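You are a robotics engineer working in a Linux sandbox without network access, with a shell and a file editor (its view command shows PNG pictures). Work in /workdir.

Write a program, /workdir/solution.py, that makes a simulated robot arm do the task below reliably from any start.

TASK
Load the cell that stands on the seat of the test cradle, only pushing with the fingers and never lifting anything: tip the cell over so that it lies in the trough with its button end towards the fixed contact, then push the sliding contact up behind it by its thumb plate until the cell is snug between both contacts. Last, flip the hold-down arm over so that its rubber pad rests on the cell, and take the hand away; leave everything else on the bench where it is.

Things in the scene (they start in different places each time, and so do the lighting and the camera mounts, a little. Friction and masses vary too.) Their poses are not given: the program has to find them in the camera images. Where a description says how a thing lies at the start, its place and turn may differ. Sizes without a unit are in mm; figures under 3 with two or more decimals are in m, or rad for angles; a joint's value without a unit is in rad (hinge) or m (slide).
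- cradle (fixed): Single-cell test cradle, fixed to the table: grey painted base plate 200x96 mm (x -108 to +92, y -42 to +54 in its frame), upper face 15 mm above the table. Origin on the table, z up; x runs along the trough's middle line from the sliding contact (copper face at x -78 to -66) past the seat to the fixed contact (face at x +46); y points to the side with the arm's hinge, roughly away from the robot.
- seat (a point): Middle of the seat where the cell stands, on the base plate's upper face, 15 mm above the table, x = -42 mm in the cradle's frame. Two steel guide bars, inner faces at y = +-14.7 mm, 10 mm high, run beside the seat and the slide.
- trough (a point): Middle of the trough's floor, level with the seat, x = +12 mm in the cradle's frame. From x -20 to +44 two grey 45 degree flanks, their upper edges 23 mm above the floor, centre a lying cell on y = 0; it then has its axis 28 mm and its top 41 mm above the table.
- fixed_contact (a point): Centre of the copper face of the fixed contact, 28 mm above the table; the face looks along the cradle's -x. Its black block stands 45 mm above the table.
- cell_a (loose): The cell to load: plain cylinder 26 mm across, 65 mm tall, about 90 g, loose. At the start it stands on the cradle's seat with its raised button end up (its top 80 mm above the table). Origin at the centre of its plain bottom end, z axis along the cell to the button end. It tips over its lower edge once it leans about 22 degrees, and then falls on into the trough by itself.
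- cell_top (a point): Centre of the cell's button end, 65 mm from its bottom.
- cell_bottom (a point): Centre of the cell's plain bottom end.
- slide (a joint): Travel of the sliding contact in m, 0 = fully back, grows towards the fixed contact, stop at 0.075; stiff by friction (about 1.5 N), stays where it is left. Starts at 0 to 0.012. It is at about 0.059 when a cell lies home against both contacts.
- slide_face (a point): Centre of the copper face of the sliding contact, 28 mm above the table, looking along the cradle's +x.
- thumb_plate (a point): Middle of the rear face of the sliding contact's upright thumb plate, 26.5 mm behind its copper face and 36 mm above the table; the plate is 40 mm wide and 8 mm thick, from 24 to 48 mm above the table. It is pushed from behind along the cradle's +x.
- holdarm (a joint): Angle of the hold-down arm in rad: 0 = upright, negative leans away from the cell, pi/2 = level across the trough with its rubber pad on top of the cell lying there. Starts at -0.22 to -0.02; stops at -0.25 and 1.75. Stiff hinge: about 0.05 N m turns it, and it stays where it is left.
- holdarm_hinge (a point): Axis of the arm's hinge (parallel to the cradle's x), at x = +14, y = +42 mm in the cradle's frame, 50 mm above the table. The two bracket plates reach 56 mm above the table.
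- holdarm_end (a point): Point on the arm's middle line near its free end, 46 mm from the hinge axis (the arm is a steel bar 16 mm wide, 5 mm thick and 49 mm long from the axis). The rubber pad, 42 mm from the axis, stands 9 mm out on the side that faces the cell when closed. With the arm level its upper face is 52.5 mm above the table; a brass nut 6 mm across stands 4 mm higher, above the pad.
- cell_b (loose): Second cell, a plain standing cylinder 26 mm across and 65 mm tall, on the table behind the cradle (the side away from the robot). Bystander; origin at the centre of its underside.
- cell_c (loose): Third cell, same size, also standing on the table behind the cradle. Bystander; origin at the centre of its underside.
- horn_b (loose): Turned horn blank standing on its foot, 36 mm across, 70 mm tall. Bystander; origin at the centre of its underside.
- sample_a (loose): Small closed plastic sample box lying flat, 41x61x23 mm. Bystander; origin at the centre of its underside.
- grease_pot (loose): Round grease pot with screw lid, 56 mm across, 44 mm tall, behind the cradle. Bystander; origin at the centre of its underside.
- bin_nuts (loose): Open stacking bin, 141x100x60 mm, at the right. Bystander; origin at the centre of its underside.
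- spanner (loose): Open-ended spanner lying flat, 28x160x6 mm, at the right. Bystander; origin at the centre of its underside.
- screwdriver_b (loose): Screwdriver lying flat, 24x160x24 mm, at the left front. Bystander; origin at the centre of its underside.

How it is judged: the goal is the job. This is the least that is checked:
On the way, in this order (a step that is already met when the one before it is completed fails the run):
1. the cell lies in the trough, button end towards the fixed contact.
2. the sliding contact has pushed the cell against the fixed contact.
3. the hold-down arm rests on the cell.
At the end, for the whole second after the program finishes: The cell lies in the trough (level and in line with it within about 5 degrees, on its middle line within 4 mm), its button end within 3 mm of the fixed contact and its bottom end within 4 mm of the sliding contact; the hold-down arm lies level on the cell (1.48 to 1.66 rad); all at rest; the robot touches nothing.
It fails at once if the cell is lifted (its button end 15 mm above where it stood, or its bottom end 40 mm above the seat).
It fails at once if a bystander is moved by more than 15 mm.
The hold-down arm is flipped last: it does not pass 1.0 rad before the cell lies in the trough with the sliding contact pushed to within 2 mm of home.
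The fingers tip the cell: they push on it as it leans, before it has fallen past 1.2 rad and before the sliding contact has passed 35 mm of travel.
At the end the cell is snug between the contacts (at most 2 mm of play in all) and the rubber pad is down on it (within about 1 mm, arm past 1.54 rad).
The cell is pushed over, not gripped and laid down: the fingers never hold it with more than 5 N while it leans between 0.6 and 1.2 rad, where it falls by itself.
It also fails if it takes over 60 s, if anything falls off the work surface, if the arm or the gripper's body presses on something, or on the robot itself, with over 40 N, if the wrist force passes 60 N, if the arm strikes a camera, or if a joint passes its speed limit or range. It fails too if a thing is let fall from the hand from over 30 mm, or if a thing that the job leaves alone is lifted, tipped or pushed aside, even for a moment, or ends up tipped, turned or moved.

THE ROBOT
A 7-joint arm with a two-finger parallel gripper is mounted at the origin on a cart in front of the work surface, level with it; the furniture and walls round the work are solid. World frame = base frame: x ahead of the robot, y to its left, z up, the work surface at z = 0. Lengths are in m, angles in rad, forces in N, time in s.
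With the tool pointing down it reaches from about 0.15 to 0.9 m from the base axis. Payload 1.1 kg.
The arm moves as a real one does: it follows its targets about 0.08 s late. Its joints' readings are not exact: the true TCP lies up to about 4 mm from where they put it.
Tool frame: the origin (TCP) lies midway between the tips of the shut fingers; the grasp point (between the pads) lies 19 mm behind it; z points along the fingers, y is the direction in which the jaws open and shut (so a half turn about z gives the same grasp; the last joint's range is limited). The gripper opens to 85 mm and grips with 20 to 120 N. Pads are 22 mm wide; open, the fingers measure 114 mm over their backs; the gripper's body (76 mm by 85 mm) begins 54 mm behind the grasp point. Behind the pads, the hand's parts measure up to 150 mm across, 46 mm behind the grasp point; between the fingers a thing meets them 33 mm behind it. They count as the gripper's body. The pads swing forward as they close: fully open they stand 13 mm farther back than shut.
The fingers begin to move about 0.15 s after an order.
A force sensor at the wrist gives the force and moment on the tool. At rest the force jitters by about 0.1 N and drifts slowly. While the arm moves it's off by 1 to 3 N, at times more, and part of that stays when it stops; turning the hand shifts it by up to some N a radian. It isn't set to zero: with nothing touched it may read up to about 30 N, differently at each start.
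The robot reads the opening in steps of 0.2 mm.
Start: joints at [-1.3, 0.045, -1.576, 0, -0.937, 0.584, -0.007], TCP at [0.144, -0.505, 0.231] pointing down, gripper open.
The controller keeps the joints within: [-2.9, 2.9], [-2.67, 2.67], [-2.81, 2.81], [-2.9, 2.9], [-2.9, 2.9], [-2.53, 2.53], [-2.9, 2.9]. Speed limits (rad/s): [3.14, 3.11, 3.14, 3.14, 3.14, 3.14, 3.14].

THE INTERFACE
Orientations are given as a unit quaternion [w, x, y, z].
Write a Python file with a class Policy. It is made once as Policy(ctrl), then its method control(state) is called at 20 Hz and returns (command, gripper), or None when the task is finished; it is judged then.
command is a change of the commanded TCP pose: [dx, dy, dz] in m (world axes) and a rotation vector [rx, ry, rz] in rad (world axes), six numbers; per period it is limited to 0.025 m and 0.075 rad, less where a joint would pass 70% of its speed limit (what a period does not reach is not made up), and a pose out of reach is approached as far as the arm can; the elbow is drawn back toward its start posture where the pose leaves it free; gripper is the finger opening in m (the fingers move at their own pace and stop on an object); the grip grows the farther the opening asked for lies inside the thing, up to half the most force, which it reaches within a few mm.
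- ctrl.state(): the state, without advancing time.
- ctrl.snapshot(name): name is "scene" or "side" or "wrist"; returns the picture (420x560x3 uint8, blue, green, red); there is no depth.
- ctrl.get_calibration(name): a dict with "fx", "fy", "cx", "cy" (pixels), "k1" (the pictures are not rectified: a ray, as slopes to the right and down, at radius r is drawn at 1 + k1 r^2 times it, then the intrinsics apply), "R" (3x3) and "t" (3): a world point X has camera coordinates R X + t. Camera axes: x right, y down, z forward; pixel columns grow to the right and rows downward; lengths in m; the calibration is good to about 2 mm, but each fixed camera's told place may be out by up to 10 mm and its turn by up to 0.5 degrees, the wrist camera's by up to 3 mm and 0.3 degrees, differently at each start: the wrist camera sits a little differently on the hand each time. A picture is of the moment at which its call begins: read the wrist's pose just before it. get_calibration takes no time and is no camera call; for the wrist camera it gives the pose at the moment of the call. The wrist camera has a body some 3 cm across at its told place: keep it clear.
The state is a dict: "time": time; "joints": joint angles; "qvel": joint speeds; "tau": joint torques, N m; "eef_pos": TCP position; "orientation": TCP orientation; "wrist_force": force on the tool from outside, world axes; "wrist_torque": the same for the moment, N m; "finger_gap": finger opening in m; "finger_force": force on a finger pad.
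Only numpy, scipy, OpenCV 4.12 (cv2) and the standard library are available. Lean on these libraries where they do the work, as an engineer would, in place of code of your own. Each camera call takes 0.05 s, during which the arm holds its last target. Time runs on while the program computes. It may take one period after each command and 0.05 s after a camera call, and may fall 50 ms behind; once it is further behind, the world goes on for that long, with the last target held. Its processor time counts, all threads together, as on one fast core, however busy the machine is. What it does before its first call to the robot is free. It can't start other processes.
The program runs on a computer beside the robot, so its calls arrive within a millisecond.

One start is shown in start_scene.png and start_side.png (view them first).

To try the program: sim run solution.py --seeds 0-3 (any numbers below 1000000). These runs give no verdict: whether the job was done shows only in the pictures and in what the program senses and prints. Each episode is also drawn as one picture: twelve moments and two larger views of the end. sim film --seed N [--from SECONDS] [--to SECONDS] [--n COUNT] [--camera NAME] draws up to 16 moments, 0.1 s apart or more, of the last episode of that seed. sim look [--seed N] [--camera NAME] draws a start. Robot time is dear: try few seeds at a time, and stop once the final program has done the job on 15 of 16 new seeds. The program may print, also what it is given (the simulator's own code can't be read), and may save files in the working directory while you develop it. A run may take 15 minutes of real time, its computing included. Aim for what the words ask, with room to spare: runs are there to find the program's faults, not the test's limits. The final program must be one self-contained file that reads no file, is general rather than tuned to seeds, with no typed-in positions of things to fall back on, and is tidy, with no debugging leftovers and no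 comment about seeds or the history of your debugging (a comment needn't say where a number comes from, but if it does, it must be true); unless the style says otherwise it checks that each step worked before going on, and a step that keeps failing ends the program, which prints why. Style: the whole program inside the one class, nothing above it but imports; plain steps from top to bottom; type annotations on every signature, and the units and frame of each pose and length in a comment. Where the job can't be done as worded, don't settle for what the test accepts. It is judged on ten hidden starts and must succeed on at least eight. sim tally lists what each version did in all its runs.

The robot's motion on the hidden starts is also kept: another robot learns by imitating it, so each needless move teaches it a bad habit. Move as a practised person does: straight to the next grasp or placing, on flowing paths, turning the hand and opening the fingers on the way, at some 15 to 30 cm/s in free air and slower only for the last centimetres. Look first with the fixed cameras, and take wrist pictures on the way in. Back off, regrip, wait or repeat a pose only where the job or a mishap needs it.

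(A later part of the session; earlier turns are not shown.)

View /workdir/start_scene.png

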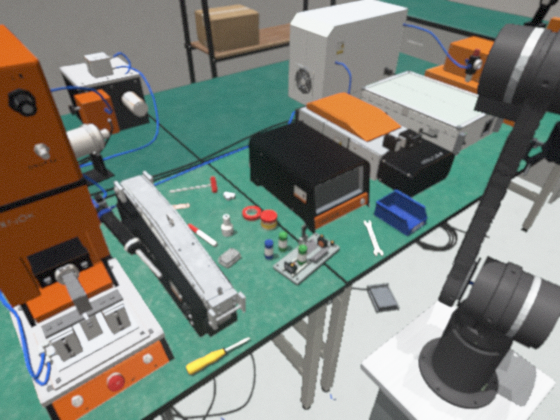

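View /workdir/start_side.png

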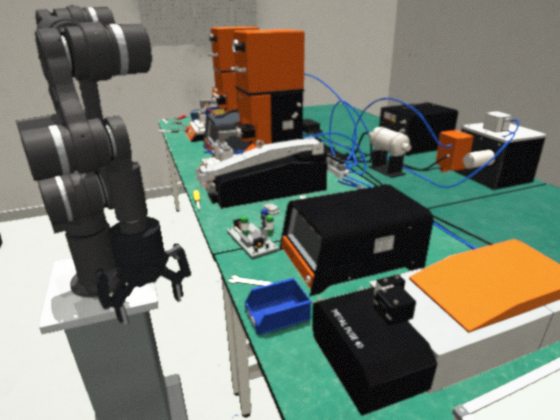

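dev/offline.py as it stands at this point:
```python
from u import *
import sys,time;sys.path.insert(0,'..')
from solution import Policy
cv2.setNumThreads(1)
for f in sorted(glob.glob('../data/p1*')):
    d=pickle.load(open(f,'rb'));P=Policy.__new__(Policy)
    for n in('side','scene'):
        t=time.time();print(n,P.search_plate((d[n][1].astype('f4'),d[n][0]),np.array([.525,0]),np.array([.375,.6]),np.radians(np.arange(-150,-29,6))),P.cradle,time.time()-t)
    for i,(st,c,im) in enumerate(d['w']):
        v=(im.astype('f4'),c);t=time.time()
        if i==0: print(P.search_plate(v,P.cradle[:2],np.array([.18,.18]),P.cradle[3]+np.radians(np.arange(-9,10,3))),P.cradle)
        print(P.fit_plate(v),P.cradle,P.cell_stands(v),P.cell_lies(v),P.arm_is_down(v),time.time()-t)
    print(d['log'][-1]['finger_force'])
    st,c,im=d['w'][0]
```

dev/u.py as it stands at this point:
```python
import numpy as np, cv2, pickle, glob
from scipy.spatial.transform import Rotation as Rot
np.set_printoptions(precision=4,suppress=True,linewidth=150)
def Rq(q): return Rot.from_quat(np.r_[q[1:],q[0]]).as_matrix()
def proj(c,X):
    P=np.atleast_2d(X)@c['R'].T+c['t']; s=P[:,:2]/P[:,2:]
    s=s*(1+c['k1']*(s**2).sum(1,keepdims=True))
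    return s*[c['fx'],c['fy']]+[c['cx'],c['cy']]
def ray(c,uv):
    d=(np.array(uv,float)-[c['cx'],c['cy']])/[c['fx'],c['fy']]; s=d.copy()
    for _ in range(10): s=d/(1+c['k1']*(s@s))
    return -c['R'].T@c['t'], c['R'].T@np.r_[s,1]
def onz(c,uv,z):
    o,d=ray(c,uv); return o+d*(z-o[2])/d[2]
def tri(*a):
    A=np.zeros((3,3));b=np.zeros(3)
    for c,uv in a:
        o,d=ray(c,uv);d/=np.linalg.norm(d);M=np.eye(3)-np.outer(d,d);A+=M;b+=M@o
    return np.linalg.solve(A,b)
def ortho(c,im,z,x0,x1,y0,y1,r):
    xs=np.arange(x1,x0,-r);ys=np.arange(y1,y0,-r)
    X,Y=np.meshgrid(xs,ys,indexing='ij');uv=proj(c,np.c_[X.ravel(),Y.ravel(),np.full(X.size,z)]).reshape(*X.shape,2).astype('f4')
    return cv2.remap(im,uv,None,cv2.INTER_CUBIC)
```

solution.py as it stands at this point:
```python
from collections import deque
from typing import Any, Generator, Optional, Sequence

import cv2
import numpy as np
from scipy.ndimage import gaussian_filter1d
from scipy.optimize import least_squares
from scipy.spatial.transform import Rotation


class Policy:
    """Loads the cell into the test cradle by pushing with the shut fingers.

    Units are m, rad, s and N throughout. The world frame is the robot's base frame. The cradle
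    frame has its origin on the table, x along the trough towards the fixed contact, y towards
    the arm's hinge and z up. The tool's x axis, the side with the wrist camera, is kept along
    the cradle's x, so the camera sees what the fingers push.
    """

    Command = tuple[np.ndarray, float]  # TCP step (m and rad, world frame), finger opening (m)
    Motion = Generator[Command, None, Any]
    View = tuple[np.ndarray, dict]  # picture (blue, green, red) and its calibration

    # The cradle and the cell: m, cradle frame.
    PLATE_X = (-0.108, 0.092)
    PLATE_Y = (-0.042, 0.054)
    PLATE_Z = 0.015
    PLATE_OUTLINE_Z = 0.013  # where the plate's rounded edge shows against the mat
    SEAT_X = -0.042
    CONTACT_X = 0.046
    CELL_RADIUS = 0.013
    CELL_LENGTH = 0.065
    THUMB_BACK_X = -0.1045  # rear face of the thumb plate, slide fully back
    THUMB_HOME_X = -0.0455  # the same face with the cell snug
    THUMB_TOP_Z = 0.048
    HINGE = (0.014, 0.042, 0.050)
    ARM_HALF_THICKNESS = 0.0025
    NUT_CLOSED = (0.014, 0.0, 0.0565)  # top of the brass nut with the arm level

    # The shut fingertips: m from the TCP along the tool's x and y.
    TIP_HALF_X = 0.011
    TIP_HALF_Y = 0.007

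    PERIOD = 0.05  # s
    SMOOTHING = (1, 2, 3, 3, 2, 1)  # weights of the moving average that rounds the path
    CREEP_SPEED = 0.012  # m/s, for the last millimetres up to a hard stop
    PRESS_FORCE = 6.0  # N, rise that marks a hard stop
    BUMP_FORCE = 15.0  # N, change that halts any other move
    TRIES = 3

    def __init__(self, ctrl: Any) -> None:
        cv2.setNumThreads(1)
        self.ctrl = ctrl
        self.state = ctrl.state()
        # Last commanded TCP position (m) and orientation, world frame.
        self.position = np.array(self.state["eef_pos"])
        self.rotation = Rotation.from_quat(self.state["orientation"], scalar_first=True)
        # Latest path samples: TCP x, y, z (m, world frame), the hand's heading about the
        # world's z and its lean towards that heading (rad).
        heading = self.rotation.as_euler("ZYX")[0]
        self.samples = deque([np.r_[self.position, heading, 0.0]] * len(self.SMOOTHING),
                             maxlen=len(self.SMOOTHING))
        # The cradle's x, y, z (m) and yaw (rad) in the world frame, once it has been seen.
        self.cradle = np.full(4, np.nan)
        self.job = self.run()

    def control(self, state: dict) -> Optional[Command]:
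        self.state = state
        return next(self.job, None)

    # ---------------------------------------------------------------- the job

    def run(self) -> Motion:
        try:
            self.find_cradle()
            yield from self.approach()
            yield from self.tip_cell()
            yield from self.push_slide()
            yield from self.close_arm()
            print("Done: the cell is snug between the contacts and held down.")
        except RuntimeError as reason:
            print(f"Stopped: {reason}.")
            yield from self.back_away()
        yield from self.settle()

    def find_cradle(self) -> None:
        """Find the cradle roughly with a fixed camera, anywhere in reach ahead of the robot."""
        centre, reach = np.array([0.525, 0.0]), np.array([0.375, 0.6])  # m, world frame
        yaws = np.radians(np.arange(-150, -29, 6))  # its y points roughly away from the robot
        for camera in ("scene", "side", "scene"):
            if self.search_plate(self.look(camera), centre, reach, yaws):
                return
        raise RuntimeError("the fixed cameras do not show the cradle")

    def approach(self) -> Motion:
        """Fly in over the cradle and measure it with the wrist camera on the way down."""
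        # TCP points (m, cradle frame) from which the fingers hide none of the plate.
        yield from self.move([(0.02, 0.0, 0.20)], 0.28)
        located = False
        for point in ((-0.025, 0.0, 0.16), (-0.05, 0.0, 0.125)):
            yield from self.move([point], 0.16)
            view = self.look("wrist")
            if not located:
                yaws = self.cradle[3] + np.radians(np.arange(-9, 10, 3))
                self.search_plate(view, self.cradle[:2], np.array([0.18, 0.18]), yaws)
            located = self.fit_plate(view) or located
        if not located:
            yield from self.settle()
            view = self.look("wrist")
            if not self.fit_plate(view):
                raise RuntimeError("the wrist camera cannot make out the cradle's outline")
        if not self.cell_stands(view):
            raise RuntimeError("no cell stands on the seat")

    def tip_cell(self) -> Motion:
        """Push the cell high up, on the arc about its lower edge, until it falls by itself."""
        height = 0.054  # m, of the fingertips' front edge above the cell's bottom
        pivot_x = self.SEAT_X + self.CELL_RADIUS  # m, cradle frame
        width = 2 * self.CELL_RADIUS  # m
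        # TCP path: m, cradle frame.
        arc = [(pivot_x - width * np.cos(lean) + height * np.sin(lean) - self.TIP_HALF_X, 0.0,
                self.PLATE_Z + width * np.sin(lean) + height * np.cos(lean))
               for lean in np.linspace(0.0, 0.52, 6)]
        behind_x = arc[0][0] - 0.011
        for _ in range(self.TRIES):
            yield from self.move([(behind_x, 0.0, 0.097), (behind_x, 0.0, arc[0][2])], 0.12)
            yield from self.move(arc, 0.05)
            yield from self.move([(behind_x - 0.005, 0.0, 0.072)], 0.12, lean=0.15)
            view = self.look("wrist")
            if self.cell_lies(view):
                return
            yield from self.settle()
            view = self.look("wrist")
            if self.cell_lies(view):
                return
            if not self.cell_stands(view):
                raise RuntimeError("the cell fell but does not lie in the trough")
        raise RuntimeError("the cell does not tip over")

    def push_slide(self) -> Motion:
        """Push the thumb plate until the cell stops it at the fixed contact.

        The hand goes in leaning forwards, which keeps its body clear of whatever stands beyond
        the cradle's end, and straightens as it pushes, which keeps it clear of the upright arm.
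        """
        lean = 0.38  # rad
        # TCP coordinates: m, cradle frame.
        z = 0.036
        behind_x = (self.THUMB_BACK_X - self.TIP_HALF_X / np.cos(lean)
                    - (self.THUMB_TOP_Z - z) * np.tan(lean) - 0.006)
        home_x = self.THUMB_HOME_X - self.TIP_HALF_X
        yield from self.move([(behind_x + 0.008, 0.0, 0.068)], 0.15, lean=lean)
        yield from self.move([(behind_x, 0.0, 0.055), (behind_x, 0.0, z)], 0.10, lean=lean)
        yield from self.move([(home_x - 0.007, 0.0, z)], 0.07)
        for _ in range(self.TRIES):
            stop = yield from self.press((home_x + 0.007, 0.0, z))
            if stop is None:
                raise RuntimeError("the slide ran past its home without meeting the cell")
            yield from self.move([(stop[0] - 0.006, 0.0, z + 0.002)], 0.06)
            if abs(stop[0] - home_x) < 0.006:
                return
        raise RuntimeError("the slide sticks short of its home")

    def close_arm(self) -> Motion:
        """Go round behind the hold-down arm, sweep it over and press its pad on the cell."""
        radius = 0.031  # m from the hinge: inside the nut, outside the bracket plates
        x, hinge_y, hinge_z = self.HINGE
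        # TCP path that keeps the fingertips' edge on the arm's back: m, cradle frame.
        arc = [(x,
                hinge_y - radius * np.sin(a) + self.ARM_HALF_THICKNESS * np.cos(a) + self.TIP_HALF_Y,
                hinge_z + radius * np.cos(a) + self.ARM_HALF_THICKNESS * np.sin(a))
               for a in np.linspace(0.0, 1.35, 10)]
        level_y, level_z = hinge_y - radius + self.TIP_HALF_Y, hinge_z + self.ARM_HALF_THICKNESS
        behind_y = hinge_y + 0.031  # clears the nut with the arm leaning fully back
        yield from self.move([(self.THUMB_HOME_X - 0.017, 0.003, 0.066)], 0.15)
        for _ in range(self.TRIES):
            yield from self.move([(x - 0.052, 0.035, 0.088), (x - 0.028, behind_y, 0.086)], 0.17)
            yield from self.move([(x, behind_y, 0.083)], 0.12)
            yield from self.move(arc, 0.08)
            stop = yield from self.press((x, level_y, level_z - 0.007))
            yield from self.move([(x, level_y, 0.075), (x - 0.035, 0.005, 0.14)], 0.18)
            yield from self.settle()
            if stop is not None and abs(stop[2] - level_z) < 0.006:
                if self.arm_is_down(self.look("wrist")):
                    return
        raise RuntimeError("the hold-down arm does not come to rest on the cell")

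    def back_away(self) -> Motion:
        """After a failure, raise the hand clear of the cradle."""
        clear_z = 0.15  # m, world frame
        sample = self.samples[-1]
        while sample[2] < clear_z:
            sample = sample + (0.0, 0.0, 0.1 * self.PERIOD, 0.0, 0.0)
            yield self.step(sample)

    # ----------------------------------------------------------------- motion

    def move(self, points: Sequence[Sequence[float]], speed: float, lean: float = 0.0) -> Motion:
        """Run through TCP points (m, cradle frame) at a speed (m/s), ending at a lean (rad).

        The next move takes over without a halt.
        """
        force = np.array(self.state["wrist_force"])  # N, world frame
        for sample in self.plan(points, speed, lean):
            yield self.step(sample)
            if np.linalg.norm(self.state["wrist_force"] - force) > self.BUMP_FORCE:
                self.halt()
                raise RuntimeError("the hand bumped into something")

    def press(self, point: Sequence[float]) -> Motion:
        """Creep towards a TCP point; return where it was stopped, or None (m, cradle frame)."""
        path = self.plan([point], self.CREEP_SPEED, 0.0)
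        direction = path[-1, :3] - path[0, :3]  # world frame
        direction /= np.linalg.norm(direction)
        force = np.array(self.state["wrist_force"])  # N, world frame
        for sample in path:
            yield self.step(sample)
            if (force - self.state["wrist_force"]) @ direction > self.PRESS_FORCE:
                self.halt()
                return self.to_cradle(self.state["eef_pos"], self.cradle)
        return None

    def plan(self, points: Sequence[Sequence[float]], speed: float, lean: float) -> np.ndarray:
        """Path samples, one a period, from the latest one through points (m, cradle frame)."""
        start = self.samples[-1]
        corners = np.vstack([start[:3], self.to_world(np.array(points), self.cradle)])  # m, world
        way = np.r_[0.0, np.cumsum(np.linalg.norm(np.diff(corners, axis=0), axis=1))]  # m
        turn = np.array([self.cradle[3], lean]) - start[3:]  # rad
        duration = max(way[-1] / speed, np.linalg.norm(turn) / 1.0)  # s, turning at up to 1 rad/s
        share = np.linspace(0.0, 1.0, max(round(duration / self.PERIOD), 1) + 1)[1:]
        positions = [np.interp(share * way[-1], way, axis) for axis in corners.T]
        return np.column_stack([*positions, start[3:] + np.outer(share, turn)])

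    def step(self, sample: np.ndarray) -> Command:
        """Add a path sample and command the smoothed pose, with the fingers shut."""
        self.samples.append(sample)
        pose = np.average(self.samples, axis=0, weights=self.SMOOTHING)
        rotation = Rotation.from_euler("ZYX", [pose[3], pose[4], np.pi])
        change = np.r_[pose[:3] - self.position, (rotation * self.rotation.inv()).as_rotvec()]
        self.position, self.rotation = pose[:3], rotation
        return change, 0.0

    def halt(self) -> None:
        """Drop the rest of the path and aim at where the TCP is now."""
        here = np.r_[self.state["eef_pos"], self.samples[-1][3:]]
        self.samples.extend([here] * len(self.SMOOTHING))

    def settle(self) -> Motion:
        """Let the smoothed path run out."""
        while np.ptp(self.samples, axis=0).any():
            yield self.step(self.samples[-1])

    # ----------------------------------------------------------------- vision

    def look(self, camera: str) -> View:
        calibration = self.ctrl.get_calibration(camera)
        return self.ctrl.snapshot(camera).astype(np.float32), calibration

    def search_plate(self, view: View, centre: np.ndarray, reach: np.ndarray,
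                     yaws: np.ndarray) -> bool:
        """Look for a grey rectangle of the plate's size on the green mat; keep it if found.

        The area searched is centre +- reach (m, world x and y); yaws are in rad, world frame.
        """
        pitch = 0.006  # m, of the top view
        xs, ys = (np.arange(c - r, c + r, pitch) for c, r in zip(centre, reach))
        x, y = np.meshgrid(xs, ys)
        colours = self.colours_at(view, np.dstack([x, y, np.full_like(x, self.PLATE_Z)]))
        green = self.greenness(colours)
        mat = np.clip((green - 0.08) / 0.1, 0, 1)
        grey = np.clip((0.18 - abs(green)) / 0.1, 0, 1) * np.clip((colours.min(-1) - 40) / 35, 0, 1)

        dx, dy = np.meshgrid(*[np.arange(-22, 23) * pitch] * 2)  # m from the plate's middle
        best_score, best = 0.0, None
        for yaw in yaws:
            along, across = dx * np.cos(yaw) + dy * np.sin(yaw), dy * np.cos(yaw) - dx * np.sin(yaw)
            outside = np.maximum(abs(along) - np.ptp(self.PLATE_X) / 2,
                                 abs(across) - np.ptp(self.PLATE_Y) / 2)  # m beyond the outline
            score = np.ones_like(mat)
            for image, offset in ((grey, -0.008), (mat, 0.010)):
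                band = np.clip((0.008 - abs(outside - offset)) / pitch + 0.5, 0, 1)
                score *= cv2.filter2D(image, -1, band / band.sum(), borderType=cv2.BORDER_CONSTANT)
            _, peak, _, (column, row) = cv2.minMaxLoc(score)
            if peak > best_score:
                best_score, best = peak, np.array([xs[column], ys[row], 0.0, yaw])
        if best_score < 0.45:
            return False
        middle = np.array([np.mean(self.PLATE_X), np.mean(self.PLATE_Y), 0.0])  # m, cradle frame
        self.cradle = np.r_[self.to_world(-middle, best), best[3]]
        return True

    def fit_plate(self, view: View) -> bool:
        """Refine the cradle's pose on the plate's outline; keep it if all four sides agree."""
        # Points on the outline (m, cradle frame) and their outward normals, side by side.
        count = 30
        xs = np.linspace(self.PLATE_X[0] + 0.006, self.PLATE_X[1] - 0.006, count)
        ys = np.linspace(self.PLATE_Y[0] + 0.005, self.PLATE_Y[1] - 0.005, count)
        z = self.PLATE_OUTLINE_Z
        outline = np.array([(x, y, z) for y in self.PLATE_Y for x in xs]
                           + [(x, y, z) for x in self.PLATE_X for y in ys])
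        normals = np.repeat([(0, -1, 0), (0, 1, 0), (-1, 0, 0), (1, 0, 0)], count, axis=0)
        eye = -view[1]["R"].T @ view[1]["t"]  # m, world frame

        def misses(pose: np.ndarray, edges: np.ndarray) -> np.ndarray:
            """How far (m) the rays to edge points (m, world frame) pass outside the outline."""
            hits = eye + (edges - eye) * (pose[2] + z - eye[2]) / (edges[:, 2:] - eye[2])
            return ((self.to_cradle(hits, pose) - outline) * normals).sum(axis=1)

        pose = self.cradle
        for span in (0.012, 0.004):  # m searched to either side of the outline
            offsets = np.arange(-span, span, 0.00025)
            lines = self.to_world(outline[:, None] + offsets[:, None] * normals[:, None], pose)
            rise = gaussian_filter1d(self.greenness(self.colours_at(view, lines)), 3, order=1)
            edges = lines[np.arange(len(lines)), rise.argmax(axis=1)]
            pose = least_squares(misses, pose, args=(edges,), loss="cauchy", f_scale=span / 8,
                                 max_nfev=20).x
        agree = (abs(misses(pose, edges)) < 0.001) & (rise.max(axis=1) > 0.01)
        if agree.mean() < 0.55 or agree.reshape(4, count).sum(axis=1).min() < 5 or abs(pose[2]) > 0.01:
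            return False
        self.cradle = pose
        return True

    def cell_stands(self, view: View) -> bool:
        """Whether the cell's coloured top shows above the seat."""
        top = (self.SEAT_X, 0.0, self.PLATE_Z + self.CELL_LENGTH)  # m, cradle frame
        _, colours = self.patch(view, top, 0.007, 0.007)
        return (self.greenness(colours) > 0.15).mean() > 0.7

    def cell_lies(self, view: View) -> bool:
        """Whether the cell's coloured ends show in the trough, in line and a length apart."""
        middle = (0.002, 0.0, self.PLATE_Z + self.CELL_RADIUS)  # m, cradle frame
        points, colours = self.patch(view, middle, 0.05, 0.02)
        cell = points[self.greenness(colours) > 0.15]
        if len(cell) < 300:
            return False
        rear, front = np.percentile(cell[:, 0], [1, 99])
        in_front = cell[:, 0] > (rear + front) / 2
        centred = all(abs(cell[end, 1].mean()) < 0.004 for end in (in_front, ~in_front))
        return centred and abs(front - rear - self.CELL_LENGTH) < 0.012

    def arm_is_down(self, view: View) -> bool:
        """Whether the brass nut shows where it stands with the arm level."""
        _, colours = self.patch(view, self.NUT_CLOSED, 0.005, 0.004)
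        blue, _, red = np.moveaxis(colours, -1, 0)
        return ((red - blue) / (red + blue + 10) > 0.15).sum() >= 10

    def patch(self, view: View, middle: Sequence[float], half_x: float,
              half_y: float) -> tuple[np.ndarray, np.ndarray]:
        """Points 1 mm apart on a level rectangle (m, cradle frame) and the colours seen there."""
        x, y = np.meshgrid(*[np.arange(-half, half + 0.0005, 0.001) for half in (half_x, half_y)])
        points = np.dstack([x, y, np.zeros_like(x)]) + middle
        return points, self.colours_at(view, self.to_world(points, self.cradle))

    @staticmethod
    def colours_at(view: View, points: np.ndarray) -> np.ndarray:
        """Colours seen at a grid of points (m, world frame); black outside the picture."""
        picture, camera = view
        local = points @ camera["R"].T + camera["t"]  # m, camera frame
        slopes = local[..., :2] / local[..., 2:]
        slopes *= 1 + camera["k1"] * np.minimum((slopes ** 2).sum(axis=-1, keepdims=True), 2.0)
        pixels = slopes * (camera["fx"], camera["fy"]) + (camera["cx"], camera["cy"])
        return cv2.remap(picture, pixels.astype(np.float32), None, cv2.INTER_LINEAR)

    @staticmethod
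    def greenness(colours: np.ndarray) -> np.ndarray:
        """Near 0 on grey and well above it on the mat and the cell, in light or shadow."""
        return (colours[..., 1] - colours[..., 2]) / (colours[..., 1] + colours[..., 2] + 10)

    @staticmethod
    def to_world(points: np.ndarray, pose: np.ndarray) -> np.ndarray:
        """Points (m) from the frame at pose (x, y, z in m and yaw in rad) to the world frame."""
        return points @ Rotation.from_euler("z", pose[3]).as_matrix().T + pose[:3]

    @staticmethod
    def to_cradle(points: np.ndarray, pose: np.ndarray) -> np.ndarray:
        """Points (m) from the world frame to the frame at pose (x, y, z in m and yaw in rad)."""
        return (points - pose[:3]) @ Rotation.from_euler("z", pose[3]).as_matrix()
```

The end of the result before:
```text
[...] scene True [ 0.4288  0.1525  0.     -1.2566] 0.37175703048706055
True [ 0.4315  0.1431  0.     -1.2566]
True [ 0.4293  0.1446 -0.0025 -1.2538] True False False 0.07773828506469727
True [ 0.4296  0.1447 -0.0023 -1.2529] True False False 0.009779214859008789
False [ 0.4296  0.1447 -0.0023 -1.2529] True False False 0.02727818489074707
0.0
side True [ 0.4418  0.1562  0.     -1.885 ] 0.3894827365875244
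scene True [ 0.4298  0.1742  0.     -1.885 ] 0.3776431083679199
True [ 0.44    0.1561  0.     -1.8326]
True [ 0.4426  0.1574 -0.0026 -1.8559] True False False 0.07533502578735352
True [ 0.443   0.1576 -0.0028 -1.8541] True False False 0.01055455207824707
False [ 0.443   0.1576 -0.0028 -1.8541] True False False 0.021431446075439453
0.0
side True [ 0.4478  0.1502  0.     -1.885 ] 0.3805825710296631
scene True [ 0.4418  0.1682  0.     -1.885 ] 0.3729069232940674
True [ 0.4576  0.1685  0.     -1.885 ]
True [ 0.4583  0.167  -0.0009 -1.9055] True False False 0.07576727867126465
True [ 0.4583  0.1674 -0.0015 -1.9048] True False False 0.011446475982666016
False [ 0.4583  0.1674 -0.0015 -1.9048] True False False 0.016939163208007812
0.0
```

```bash
cd /workdir; python3 - <<'E'
s=open('solution.py').read()
s=s.replace('''            score = np.ones_like(mat)
''','''            score = 1.0
''').replace('''                score *= cv2.filter2D(image, -1, band / band.sum(), borderType=cv2.BORDER_CONSTANT)
''','''                score *= cv2.matchTemplate(image, np.float32(band / band.sum()), cv2.TM_CCORR)
''').replace("np.arange(-22, 23) * pitch]","np.arange(-half, half + 1) * pitch]").replace("        dx, dy = np.mesh","        half = 22  # pixels of the top view, half the template's size\n        dx, dy = np.mesh").replace("xs[column], ys[row]","xs[column + half], ys[row + half]").replace('("scene", "side", "scene")','("scene", "side")').replace("[0.18, 0.18]","[0.2, 0.2]").replace("[0.375, 0.6]","[0.4, 0.6]").replace("[0.525, 0.0]","[0.5, 0.0]")
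open('solution.py','w').write(s)
E
cd dev; python3 offline.py | head -6; cd ..
cat > dev/go.sh <<'E'
cd /workdir; cat solution.py dev/tail.py > dev/logged.py; sim run dev/logged.py --seeds $1
E
cat > dev/trace.py <<'E'
from u import *
import sys
f=sorted(glob.glob('../data/r_*'))[int(sys.argv[1])];L=pickle.load(open(f,'rb'));p=L['cradle'];Rz=Rot.from_euler('z',p[3]).as_matrix()
f0=L['log'][0][0]['wrist_force']
for st,cmd in L['log']:
    if float(sys.argv[2])<=st['time']<=float(sys.argv[3]): print('%.2f'%st['time'],((st['eef_pos']-p[:3])@Rz*1e3).round(1),((cmd-p[:3])@Rz*1e3).round(1),((st['wrist_force']-f0)@Rz).round(1),round(st['finger_force'],1))
E
sh dev/go.sh 1; cd dev; python3 trace.py -1 2.5 20
```

```text
side True [ 0.4288  0.1165  0.     -1.2566] 0.18024015426635742
scene True [ 0.4288  0.1525  0.     -1.2566] 0.019524335861206055
True [ 0.4315  0.1431  0.     -1.2566]
True [ 0.4293  0.1446 -0.0025 -1.2538] True False False 0.0518651008605957
True [ 0.4296  0.1447 -0.0023 -1.2529] True False False 0.010032415390014648
False [ 0.4296  0.1447 -0.0023 -1.2529] True False False 0.030545949935913086
seed 1: ran (12.95 s)
  peaks (forces smoothed over 0.04 s; joint_speed as a share of its limit): {'wrist_N': 17.83, 'joint_speed': 0.3}
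  printed:
    search True [ 0.4268  0.1525  0.     -1.2566]
    search True [ 0.4275  0.1471  0.     -1.2566]
    fit True [ 0.4292  0.1447 -0.002  -1.2531]
    fit True [ 0.4295  0.1448 -0.0021 -1.2527]
    lies True 5.1
    press 6.65 7.55 [-55.    0.   36.7]
    press 9.45 10.2 [14.2 18.1 53.7]
    Stopped: the hand bumped into something.
seed 1 drawn, picture: /workdir/pics/film_5_1.png
1 run
2.50 [ 62.6 -48.7 206.3] [ 37.6 -23.9 203.6] [-0.8  1.6  0.3] 0.0
2.55 [ 52.3 -39.3 205.8] [ 27.7 -15.2 202.6] [-0.9  0.2 -1.3] 0.0
2.60 [ 42.1 -29.9 205.2] [ 18.5  -8.1 200.9] [-1.7 -0.3  1.1] 0.0
2.65 [ 32.  -20.7 204.4] [ 10.6  -3.4 198.1] [-0.6  1.3  1.6] 0.0
2.70 [ 22.5 -12.6 203.1] [  3.8  -1.  194.2] [1.1 0.5 1.8] 0.0
2.75 [ 13.9  -6.4 200.8] [ -2.2  -0.2 189.6] [-0.2  0.9  2.6] 0.0
2.80 [  6.5  -3.5 197.5] [ -7.9  -0.1 184.6] [-0.1  0.6  2.1] 0.0
2.85 [  0.   -1.7 194.2] [-13.5  -0.1 179.6] [0.1 0.7 0.4] 0.0
2.90 [ -5.7   0.4 190.6] [-19.1  -0.1 174.6] [-0.9  0.1  0.5] 0.0
2.95 [-11.2   0.9 185.8] [-24.5  -0.1 169.4] [ 0.  -1.5  0.7] 0.0
3.05 [-19.5  -0.7 176.7] [-29.6  -0.1 163.8] [ 1.2 -0.9 -0.9] 0.0
3.10 [-22.5  -0.3 173.4] [-34.1  -0.1 157.6] [ 0.7 -0.2  0.2] 0.0
3.15 [-26.8   0.6 168.7] [-38.   -0.1 150.8] [0.1 0.7 1.4] 0.0
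3.20 [-31.5   0.8 162.7] [-41.6  -0.1 143.6] [ 0.3  1.7 -1.2] 0.0
3.25 [-36.    0.5 155.7] [-45.   -0.2 136.4] [-1.3  1.1 -1.1] 0.0
3.35 [-41.7  -1.5 143.2] [-48.6  -0.2 129.8] [ 0.5 -1.9 -0.8] 0.0
3.40 [-43.6  -0.9 139.1] [-52.4  -0.2 123.9] [1.2 0.1 0.8] 0.0
3.45 [-46.5   0.3 133.7] [-56.4  -0.2 118.7] [-0.1  0.4  1.4] 0.0
3.50 [-50.1   0.3 127.5] [-60.5  -0.1 114.1] [-0.4 -0.5 -0.6] 0.0
3.55 [-54.   -0.3 121.5] [-64.8  -0.1 109.7] [-0.6 -0.3 -1.3] 0.0
3.60 [-58.1  -0.6 116.3] [-68.8  -0.1 105.2] [ 0.2 -0.1 -2. ] 0.0
3.65 [-62.4  -0.6 111.7] [-72.2  -0.  100.5] [-0.2  0.2 -1.8] 0.0
3.70 [-66.7  -0.3 107.4] [-74.7  -0.   95.5] [ 0.2 -0.3 -1.2] 0.0
3.75 [-70.5  -0.  103.1] [-76.2  -0.   90. ] [-0.1  2.   0. ] 0.0
3.80 [-73.6   0.2  98.4] [-76.9  -0.   84.2] [-0.   1.1  0.3] 0.0
3.85 [-75.7   0.3  93.2] [-76.8   0.   78.6] [-0.9  0.9 -0.8] 0.0
3.90 [-76.7   0.3  87.5] [-76.2   0.   74.1] [-1.  -0.8 -0.5] 0.0
3.95 [-76.8   0.   81.7] [-74.9   0.   71. ] [-0.1 -1.6 -2.8] 0.0
4.00 [-76.8  -0.5  76.4] [-73.1   0.   69.5] [-0.8 -0.2 -1.4] 0.0
4.05 [-76.2  -1.1  72.2] [-70.8  -0.   69. ] [-1.4  0.6 -0.4] 0.0
4.10 [-74.7  -1.4  69.8] [-68.4   0.   69.2] [-0.7 -0.2 -0.9] 0.0
4.15 [-72.5  -1.3  68.9] [-66.   -0.   69.6] [0.1 0.2 0.3] 0.0
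4.20 [-70.   -1.   68.6] [-63.6  -0.   70.2] [ 0.2 -0.2  0. ] 0.0
4.25 [-67.3  -0.7  68.5] [-61.3  -0.   70.9] [ 0.6 -0.1 -0.4] 0.0
4.30 [-64.7  -0.2  68.7] [-58.9   0.   71.7] [-0.6  0.7 -0. ] 0.2
4.35 [-62.2   0.4  69.4] [-56.6   0.   72.4] [-0.   0.4  0.4] 0.1
4.40 [-59.8   1.2  70.5] [-54.2  -0.   73.1] [-0.7  0.2  0.9] 0.0
4.45 [-57.4   1.7  71.7] [-51.7  -0.   73.6] [-0.2 -0.1  0.4] 0.0
4.50 [-55.    1.8  72.7] [-49.3   0.   74.1] [-0.6  0.4  0.7] 0.0
4.55 [-52.5   1.9  73.7] [-46.9  -0.   74.4] [-0.   1.5  0.7] 0.0
4.60 [-50.    1.5  74.4] [-44.4  -0.   74.6] [0.4 0.7 0.8] 0.0
4.65 [-47.5   1.2  74.8] [-41.9   0.   74.8] [0.8 0.7 0.4] 0.0
4.70 [-45.    0.9  75.1] [-40.1   0.   74.8] [ 0.8  0.5 -0.7] 0.0
4.75 [-42.6   0.7  75.3] [-39.7   0.   74.7] [-0.2  0.6  0.6] 0.0
4.80 [-40.1   0.6  75.4] [-41.4  -0.   74.5] [-0.1  0.2  0.5] 0.0
4.85 [-38.    0.6  75.4] [-45.1  -0.   74.2] [0.6 0.7 0.4] 0.0
4.90 [-38.2   0.3  75.3] [-50.2   0.   73.9] [0.6 0.1 0.2] 0.0
4.95 [-41.4  -0.2  75.1] [-56.    0.   73.6] [ 1.1 -1.1 -0.4] 0.0
5.00 [-46.4  -0.8  74.8] [-61.8  -0.   73.2] [ 0.6 -1.   1. ] 0.0
5.05 [-52.   -1.4  74.7] [-67.5   0.   72.9] [-0.1 -1.4 -0.3] 0.0
5.10 [-57.8  -2.   74.7] [-73.5   0.   72.5] [-0.6  0.4 -0.1] 0.0
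5.20 [-66.7  -2.4  74.8] [-79.7   0.   72. ] [-0.3 -0.4  0.2] 0.0
5.25 [-70.   -1.6  74.9] [-86.3  -0.   71.4] [-0.3  0.4 -1.8] 0.0
5.30 [-75.6  -1.1  75. ] [-93.3  -0.   70.8] [ 0.8 -0.6  0.8] 0.0
5.35 [-82.5  -1.   74.9] [-100.6    0.    70. ] [ 1.4 -0.9  0.5] 0.0
5.40 [-89.8  -1.1  74.4] [-107.6    0.    68.9] [ 0.5 -0.9 -1.1] 0.0
5.45 [-97.1  -1.1  73.7] [-113.8   -0.    67.3] [ 0.   0.9 -0.5] 0.0
5.50 [-104.2   -0.8   72.8] [-118.8    0.    64.8] [ 0.8 -0.5  0.3] 0.0
5.55 [-110.4   -0.6   71.4] [-122.4   -0.    61.4] [1.  1.4 1.1] 0.0
5.60 [-115.6   -0.7   69.2] [-124.8    0.    57.4] [-1.   0.5 -0.7] 0.0
5.65 [-119.4   -0.8   66. ] [-126.1   -0.    52.8] [ 0.2  1.2 -1.1] 0.0
5.70 [-122.1   -0.7   62. ] [-126.8    0.    48.2] [-0.5 -0.7 -0.7] 0.0
5.75 [-123.3   -0.2   57.4] [-126.8   -0.    43.7] [-1.7  0.9 -0.5] 0.0
5.80 [-124.2    0.    52.5] [-126.     0.    40.1] [-0.1  0.6 -0.5] 0.0
5.85 [-124.8   -0.1   47.5] [-124.2    0.    37.6] [-0.3  0.1 -0.5] 0.0
5.90 [-125.3   -0.3   43.2] [-121.5   -0.    36.4] [-0.8 -0.4 -0.9] 0.0
5.95 [-125.3   -0.4   40. ] [-118.3   -0.    36. ] [-1.  -0.7 -1.2] 0.0
6.00 [-123.2   -0.8   37.6] [-114.8    0.    36. ] [ 0.6 -1.   0.4] 0.0
6.05 [-120.    -2.1   35.2] [-111.2   -0.    36. ] [1.2 0.6 0.9] 0.0
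6.10 [-116.6   -4.    33.1] [-107.7   -0.    36. ] [-0.7 -0.  -0.2] 0.0
6.15 [-113.2   -5.4   32. ] [-104.2    0.    36. ] [-2.9  1.8  0.3] 0.8
6.20 [-110.    -5.3   31.8] [-100.6   -0.    36. ] [-3.   0.5 -0.6] 0.7
6.25 [-106.6   -5.5   31.8] [-97.1  -0.   36. ] [-2.9  1.  -0.1] 0.7
6.30 [-103.1   -5.6   31.8] [-93.6   0.   36. ] [-1.7  1.  -1.9] 0.7
6.35 [-99.5  -5.7  31.8] [-90.  -0.  36.] [-2.1 -0.3 -1.9] 0.7
6.40 [-95.9  -5.7  31.7] [-86.5  -0.   36. ] [-3.2  1.  -0.6] 0.7
6.45 [-92.3  -5.7  31.7] [-82.9   0.   36. ] [-1.5  0.9 -2.1] 0.8
6.50 [-88.8  -5.7  31.6] [-79.4  -0.   36. ] [-1.1 -0.  -2. ] 0.8
6.55 [-85.2  -5.6  31.5] [-75.9   0.   36. ] [-3.3 -0.6 -0.4] 0.8
6.60 [-81.6  -5.4  31.4] [-72.3   0.   36. ] [-2.1 -1.4 -1.7] 0.8
6.65 [-78.1  -5.   31.3] [-69.  -0.  36.] [-1.1 -1.8 -0.8] 0.8
6.70 [-74.6  -4.5  31.4] [-66.2   0.   36. ] [-0.3 -3.7 -0.2] 0.8
6.75 [-71.2  -3.8  31.7] [-64.2   0.   36. ] [-1.6 -0.6 -0.6] 0.8
6.80 [-68.3  -3.2  32. ] [-62.8   0.   36. ] [-2.7 -1.4 -2.8] 0.8
6.85 [-66.   -2.8  32.4] [-62.   0.  36.] [-2.5 -0.6 -2.2] 0.8
6.90 [-64.3  -2.5  32.8] [-61.4  -0.   36. ] [-1.7 -0.6 -1.9] 0.8
6.95 [-63.1  -2.2  33.3] [-60.8   0.   36. ] [-2.4 -1.2 -1.4] 0.9
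7.00 [-62.7  -2.   33.6] [-60.2  -0.   36. ] [-1.8 -0.5 -1.5] 0.9
7.05 [-62.5  -1.8  34. ] [-59.5   0.   36. ] [-2.  -0.1 -2.1] 0.9
7.10 [-61.9  -1.6  34.4] [-58.9   0.   36. ] [-2.5 -0.9 -1.6] 1.0
7.15 [-61.   -1.3  34.8] [-58.3  -0.   36. ] [-3.  -0.8 -1.5] 1.0
7.20 [-60.   -1.   35.2] [-57.7  -0.   36. ] [-2.4 -1.2 -2. ] 1.0
7.25 [-59.1  -0.8  35.6] [-57.1  -0.   36. ] [-1.9 -1.1 -1.9] 1.0
7.30 [-58.3  -0.6  35.9] [-56.5   0.   36. ] [-1.5 -1.2 -2. ] 1.0
7.35 [-57.5  -0.4  36.1] [-55.9   0.   36. ] [-1.9 -1.6 -1.5] 1.0
7.40 [-56.7  -0.3  36.3] [-55.3  -0.   36. ] [-1.7 -1.1 -1.6] 1.0
7.45 [-56.   -0.2  36.5] [-54.7   0.   36. ] [-2.1 -0.9 -1.2] 1.0
7.50 [-55.3  -0.1  36.6] [-54.1   0.   36. ] [-2.1 -1.2 -1.1] 1.0
7.55 [-55.    0.   36.7] [-55.2   0.   36.8] [-12.3  -2.6  -2. ] 6.2
7.60 [-55.    0.   36.8] [-56.    0.   36.9] [-11.4  -1.8  -4.3] 5.6
7.65 [-55.   -0.   36.9] [-57.3   0.1  37.8] [-10.5  -1.1  -7.6] 5.2
7.70 [-55.   -0.   36.9] [-58.9   0.3  39.9] [-7.3 -0.3 -7.8] 3.6
7.75 [-55.3  -0.1  37.5] [-60.3   0.6  43.6] [ 0.7 -0.4  0.4] 0.0
7.80 [-55.7   0.1  39.2] [-61.3   1.2  49. ] [ 0.3 -0.6  0.6] 0.0
7.85 [-56.9   0.4  42.3] [-61.5   2.3  55.2] [-1.3 -0.6 -0.9] 0.0
7.90 [-58.3   0.8  46.9] [-60.7   4.3  61.5] [-0.4 -0.5 -0.2] 0.0
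7.95 [-59.3   1.8  53. ] [-58.7   7.5  67. ] [-0.5  1.2  0.7] 0.0
8.00 [-59.6   3.7  59.7] [-55.5  12.1  71.7] [-1.3 -1.   0.8] 0.0
8.05 [-59.2   6.7  66.2] [-51.5  17.4  75.9] [-2.6 -1.2 -0.9] 0.0
8.10 [-57.2  11.   72. ] [-47.1  23.2  79.7] [-1.5 -1.6  0.2] 0.0
8.15 [-53.8  16.6  77.8] [-42.7  29.2  83. ] [1.1 0.1 0.6] 0.0
8.20 [-49.5  22.7  82.6] [-38.2  35.4  85.4] [-2.1  0.8 -0.7] 0.0
8.25 [-44.9  28.8  86.4] [-33.8  41.9  86.7] [-1.  -1.1  0.2] 0.0
8.30 [-40.2  34.7  89.2] [-29.4  48.6  87.1] [-2.1 -0.5  1.6] 0.0
8.35 [-35.6  40.3  91. ] [-25.   55.5  86.9] [-0.8 -0.8  0.4] 0.0
8.40 [-31.1  46.2  91.9] [-20.5  61.9  86.5] [0.4 0.6 1.1] 0.0
8.45 [-26.6  52.9  91.9] [-15.8  67.2  86.1] [ 0.1  1.3 -0.2] 0.0
8.50 [-22.1  59.5  91.5] [-10.8  70.7  85.6] [-0.2  0.4 -0.5] 0.0
8.55 [-17.4  65.5  90.6] [-5.5 72.4 85.1] [-1.3  0.4 -0. ] 0.0
8.60 [-12.5  70.   89.3] [-0.  73.  84.5] [-2.1  0.6 -0.9] 0.0
8.65 [-7.2 72.4 87.9] [ 5.1 72.7 83.9] [-0.7  0.3 -0.1] 0.0
8.70 [-1.7 73.1 86.6] [ 9.3 71.7 83.4] [ 0.1  0.7 -1.1] 0.0
8.75 [ 3.7 73.1 86. ] [12.1 69.7 82.9] [ 0.3  0.7 -0.3] 0.0
8.80 [ 8.6 73.1 86. ] [13.5 66.7 82.5] [1.  0.7 0.3] 0.0
8.85 [12.2 71.8 85. ] [14.  63.1 82.1] [1.4 0.5 0.5] 0.0
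8.90 [14.4 69.2 83.6] [14.  59.2 81.7] [ 0.8 -0.3 -1.2] 0.0
8.95 [15.4 66.1 82.5] [14.  55.2 81.4] [-0.1 -0.2 -0.8] 0.0
9.00 [15.4 62.9 82.2] [14.  51.3 81.1] [0.4 1.8 0.9] 0.8
9.05 [15.3 59.  82.2] [14.  47.3 80.7] [0.5 2.7 0.9] 0.7
9.10 [15.2 54.4 82.2] [14.  43.4 80.1] [1.1 1.  1.1] 0.6
9.15 [15.  50.1 81.9] [14.  39.6 79.1] [0.9 1.5 2.1] 0.7
9.20 [14.8 45.9 81.5] [14.  36.  77.7] [1.2 2.2 1.7] 0.7
9.25 [14.7 41.9 80.6] [14.  32.6 75.8] [1.2 2.1 1.2] 0.7
9.30 [14.6 38.  79.4] [14.  29.5 73.5] [0.9 2.1 1.5] 0.8
9.35 [14.4 34.4 77.7] [14.  26.6 70.8] [1.6 0.2 2.1] 0.8
9.40 [14.2 30.9 75.6] [14.  24.1 67.8] [0.2 0.2 1.5] 0.8
9.45 [14.1 27.6 73. ] [14.  22.1 64.7] [-0.3  0.   3.1] 1.1
9.50 [14.1 24.4 70. ] [14.  20.7 62. ] [0.5 0.3 1.6] 1.0
9.55 [14.1 21.7 66.8] [14.  19.8 59.9] [-0.2  2.2  1.7] 0.9
9.60 [14.1 20.  63.9] [14.  19.3 58.6] [-0.5  1.5  1.4] 0.8
9.65 [14.1 19.1 61.7] [14.  19.2 57.7] [0.7 1.6 1. ] 0.8
9.70 [14.1 18.6 60.5] [14.  19.1 57.1] [0.1 1.5 1.5] 0.8
9.75 [14.1 18.4 59.9] [14.  19.  56.5] [-0.3  0.4  2. ] 0.8
9.80 [14.1 18.4 59.5] [14.  19.  55.9] [-0.2 -0.7  2.6] 0.8
9.85 [14.1 18.3 59.1] [14.  18.9 55.3] [-0.3 -1.4  2.5] 0.9
9.90 [14.1 18.1 58.3] [14.  18.9 54.8] [-0.4 -1.8  2. ] 0.9
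9.95 [14.2 18.2 57.4] [14.  18.8 54.2] [-0.3 -1.7  1.7] 0.9
10.00 [14.2 18.2 56.5] [14.  18.8 53.6] [-0.4 -1.2  1.8] 0.9
10.05 [14.2 18.2 55.7] [14.  18.7 53. ] [-0.3 -0.9  2.6] 0.9
10.10 [14.2 18.1 54.8] [14.  18.7 52.4] [-0.1 -1.1  1.9] 0.9
10.15 [14.2 18.1 54.1] [14.  18.6 51.8] [-0.1 -1.6  2.7] 0.9
10.20 [14.2 18.1 53.7] [14.2 18.1 54.4] [-0.5 -3.9 17.2] 8.4
10.25 [14.2 18.1 53.6] [14.2 18.1 56.6] [-0.4 -4.2 18.5] 9.2
10.30 [14.3 18.1 53.7] [14.  18.  60.9] [-1.9 -3.5 14.3] 7.2
10.35 [14.3 18.3 54. ] [14.3 18.3 54.5] [0.7 0.3 0.1] 0.0
10.40 [14.3 18.5 55.2] [14.3 18.3 55.7] [0.  0.3 0.7] 0.0
10.45 [14.4 18.5 55.2] [14.3 18.3 58.2] [-0.2 -0.6 -0.1] 0.0
10.50 [14.5 18.5 55.2] [14.3 18.3 62. ] [-0.1  0.3 -0.2] 0.0
10.55 [14.5 18.1 55.4] [14.3 18.3 66.5] [ 0.5  0.6 -1.1] 0.0
10.60 [14.5 16.3 57. ] [14.3 18.3 71.5] [ 0.3  1.2 -1.3] 0.0
10.65 [14.4 15.4 60.9] [14.3 18.3 76.5] [ 0.3 -0.  -1.3] 0.0
10.70 [14.5 15.9 66.4] [14.3 18.3 81.5] [ 0.3 -0.4  0.6] 0.0
10.75 [14.5 17.  72.6] [14.3 18.3 86.5] [-0.6  0.3 -1.1] 0.0
10.80 [14.5 17.9 78.8] [14.3 18.3 91.5] [-1.9 -0.4 -0.4] 0.0
10.85 [14.6 18.4 84.5] [14.3 18.3 96.5] [-1.8 -0.4  1.2] 0.0
10.90 [14.6 18.5 90. ] [ 14.3  18.3 101.5] [-0.7  0.3  1. ] 0.0
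10.95 [14.6 18.5 95.2] [ 14.3  18.3 106.5] [-0.9  1.   1.4] 0.0
11.00 [ 14.6  18.5 100.2] [ 14.3  18.3 111.5] [ 1.  -0.3  0.4] 0.0
11.05 [ 14.6  18.4 105.2] [ 14.3  18.3 116.5] [-0.3 -1.   1.2] 0.0
11.10 [ 14.6  18.4 110.2] [ 14.3  18.3 121.5] [-0.1 -0.4  0.4] 0.0
11.15 [ 14.6  18.3 115.2] [ 14.3  18.3 126.5] [ 0.2  0.6 -0.5] 0.0
11.20 [ 14.6  18.3 120.2] [ 14.3  18.3 131.5] [-0.6 -0.2  0.7] 0.0
11.25 [ 14.6  18.3 125.2] [ 14.3  18.3 136.5] [-0.3  1.   0.6] 0.0
11.30 [ 14.6  18.3 130.2] [ 14.3  18.3 141.5] [-1.3 -0.2  0.3] 0.0
11.35 [ 14.6  18.3 135.2] [ 14.3  18.3 146.1] [-1.3  1.1 -0. ] 0.0
11.40 [ 14.6  18.3 140.2] [ 14.3  18.3 149.9] [ 0.5  0.6 -1.4] 0.0
11.45 [ 14.6  18.4 145. ] [ 14.3  18.3 152.4] [ 0.6  0.1 -0.4] 0.0
11.50 [ 14.6  18.6 149.3] [ 14.3  18.3 153.6] [ 0.1 -0.2 -0. ] 0.0
11.55 [ 14.6  18.8 152.6] [ 14.3  18.3 154. ] [ 0.3 -0.2  1.3] 0.0
11.60 [ 14.6  19.  154.6] [ 14.3  18.3 154. ] [-0.5 -0.4  0.3] 0.0
```

View /workdir/pics/film_5_1.png

```bash
cd /workdir; sim film --seed 1 --from 4.2 --to 10.2 --n 16 --camera wrist; cd dev; python3 -c "
from u import *
L=pickle.load(open(sorted(glob.glob('../data/r_*'))[-1],'rb'))
cv2.imwrite('/tmp/z.png',cv2.hconcat([v[2] for v in L['views'][1:4]]))
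for st,_ in L['log'][108:160:2]:print(st['time'],st['joints'].round(3),st['qvel'].round(2))"
```

View /tmp/z.png

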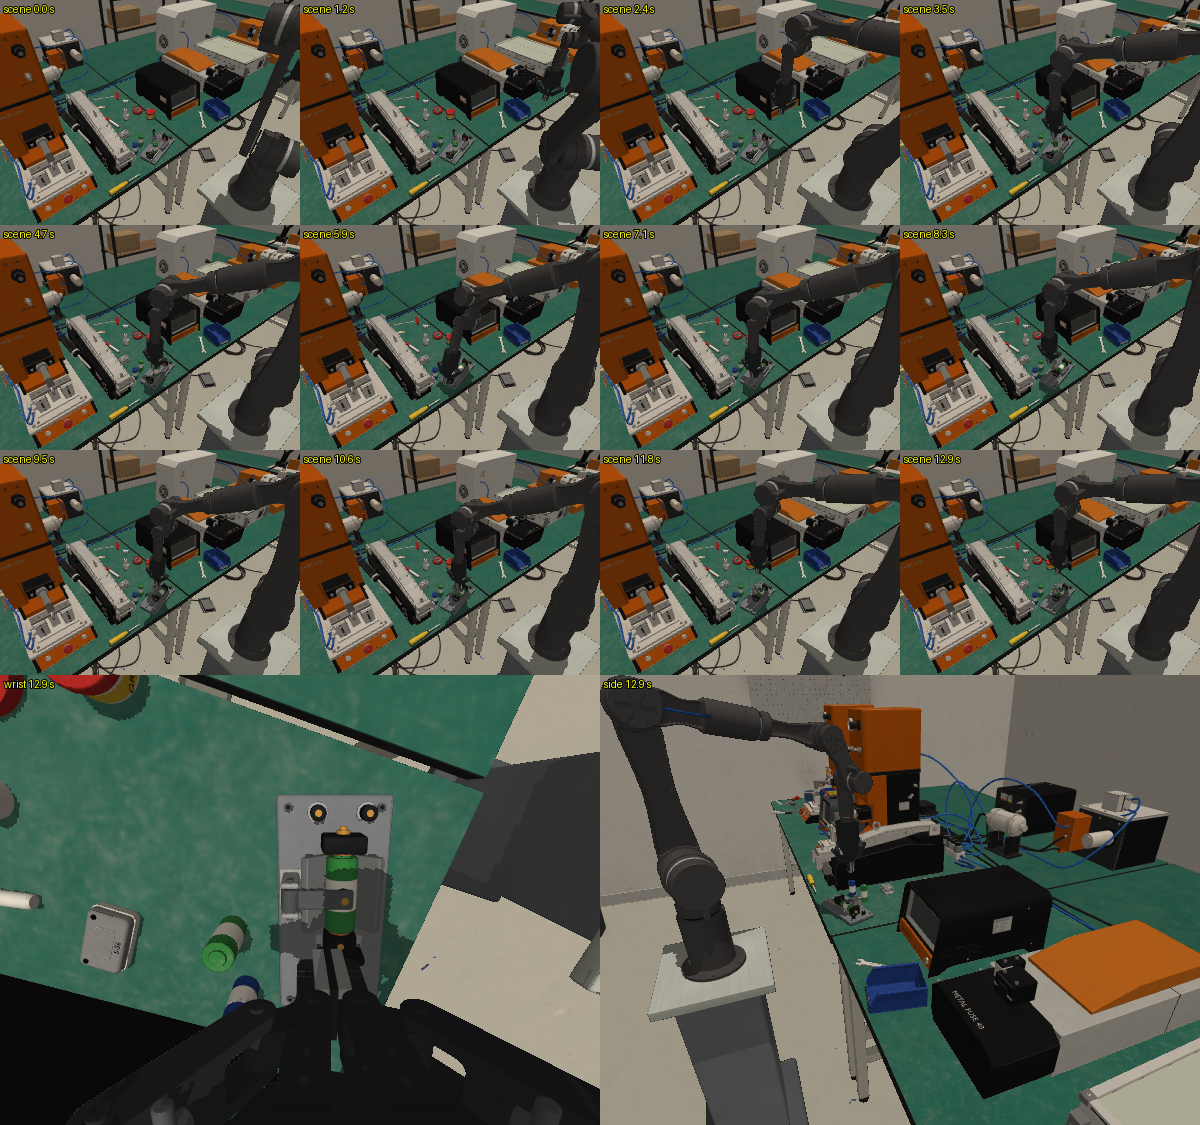

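```text
picture: /workdir/pics/part_0_1.png
5.6 [ 0.257  0.053 -1.973  0.383 -0.835  0.331  1.349] [-0.19  0.16 -0.1   0.51  0.05 -0.02 -0.41]
5.7 [ 0.25   0.069 -1.981  0.413 -0.827  0.324  1.323] [ 0.01  0.16 -0.08  0.13  0.1  -0.11 -0.12]
5.8 [ 0.254  0.085 -1.988  0.419 -0.816  0.313  1.315] [ 0.05  0.17 -0.07  0.03  0.11 -0.11 -0.06]
5.9 [ 0.259  0.1   -1.994  0.42  -0.806  0.302  1.312] [ 0.07  0.12 -0.04 -0.01  0.09 -0.09 -0.  ]
6.0 [ 0.27   0.106 -1.995  0.402 -0.8    0.295  1.331] [ 0.16 -0.    0.   -0.36  0.04 -0.06  0.29]
6.1 [ 0.289  0.105 -1.995  0.359 -0.797  0.291  1.37 ] [ 0.21 -0.04  0.   -0.47  0.01 -0.03  0.41]
6.2 [ 0.311  0.099 -1.993  0.312 -0.796  0.287  1.415] [ 0.22 -0.06  0.04 -0.47  0.   -0.02  0.44]
6.3 [ 0.333  0.094 -1.989  0.265 -0.796  0.286  1.46 ] [ 0.22 -0.05  0.04 -0.48  0.   -0.01  0.44]
6.4 [ 0.356  0.09  -1.985  0.216 -0.796  0.285  1.506] [ 0.22 -0.03  0.03 -0.49  0.   -0.    0.44]
6.5 [ 0.378  0.088 -1.982  0.168 -0.796  0.285  1.552] [ 0.22 -0.02  0.03 -0.48  0.    0.    0.44]
6.6 [ 0.401  0.087 -1.979  0.12  -0.796  0.285  1.598] [ 0.23 -0.01  0.03 -0.48 -0.    0.    0.43]
6.7 [ 0.423  0.087 -1.976  0.072 -0.796  0.285  1.643] [ 0.22  0.    0.02 -0.47  0.    0.    0.41]
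6.8 [ 0.443  0.087 -1.974  0.03  -0.796  0.286  1.681] [ 0.16  0.    0.02 -0.35  0.    0.02  0.29]
6.9 [ 0.453  0.087 -1.972  0.006 -0.797  0.288  1.701] [ 0.04 -0.    0.02 -0.13 -0.02  0.02  0.1 ]
7.0 [ 0.454  0.087 -1.97   0.001 -0.798  0.29   1.704] [-0.    0.    0.02 -0.01 -0.01  0.01  0.  ]
7.1 [ 0.452  0.086 -1.969  0.001 -0.799  0.291  1.704] [-0.03 -0.01  0.01 -0.   -0.01  0.   -0.03]
7.2 [ 0.449  0.085 -1.968 -0.    -0.799  0.291  1.701] [-0.04 -0.02  0.   -0.01 -0.    0.   -0.03]
7.3 [ 0.445  0.084 -1.968 -0.001 -0.799  0.291  1.698] [-0.03 -0.01  0.   -0.   -0.    0.   -0.03]
7.4 [ 0.442  0.083 -1.968 -0.001 -0.8    0.292  1.695] [-0.03 -0.01  0.   -0.01 -0.    0.   -0.03]
7.5 [ 0.439  0.082 -1.968 -0.001 -0.8    0.292  1.692] [-0.03 -0.01  0.    0.   -0.    0.   -0.03]
7.6 [ 0.438  0.082 -1.968 -0.    -0.8    0.292  1.69 ] [-0. -0. -0.  0. -0. -0. -0.]
7.7 [ 0.438  0.081 -1.968 -0.    -0.8    0.292  1.691] [ 0.01 -0.    0.   -0.01 -0.    0.01  0.04]
7.8 [ 0.441  0.079 -1.965 -0.003 -0.802  0.296  1.697] [ 0.05 -0.05  0.06 -0.02 -0.05  0.07  0.06]
7.9 [ 0.447  0.07  -1.956 -0.003 -0.811  0.306  1.702] [ 0.05 -0.13  0.13  0.   -0.11  0.14  0.03]
8.0 [ 0.449  0.057 -1.94  -0.003 -0.823  0.322  1.703] [-0.01 -0.11  0.21  0.01 -0.11  0.18 -0.  ]
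8.1 [ 0.442  0.053 -1.915 -0.003 -0.83   0.34   1.692] [-0.15 -0.    0.28 -0.   -0.05  0.18 -0.15]
```

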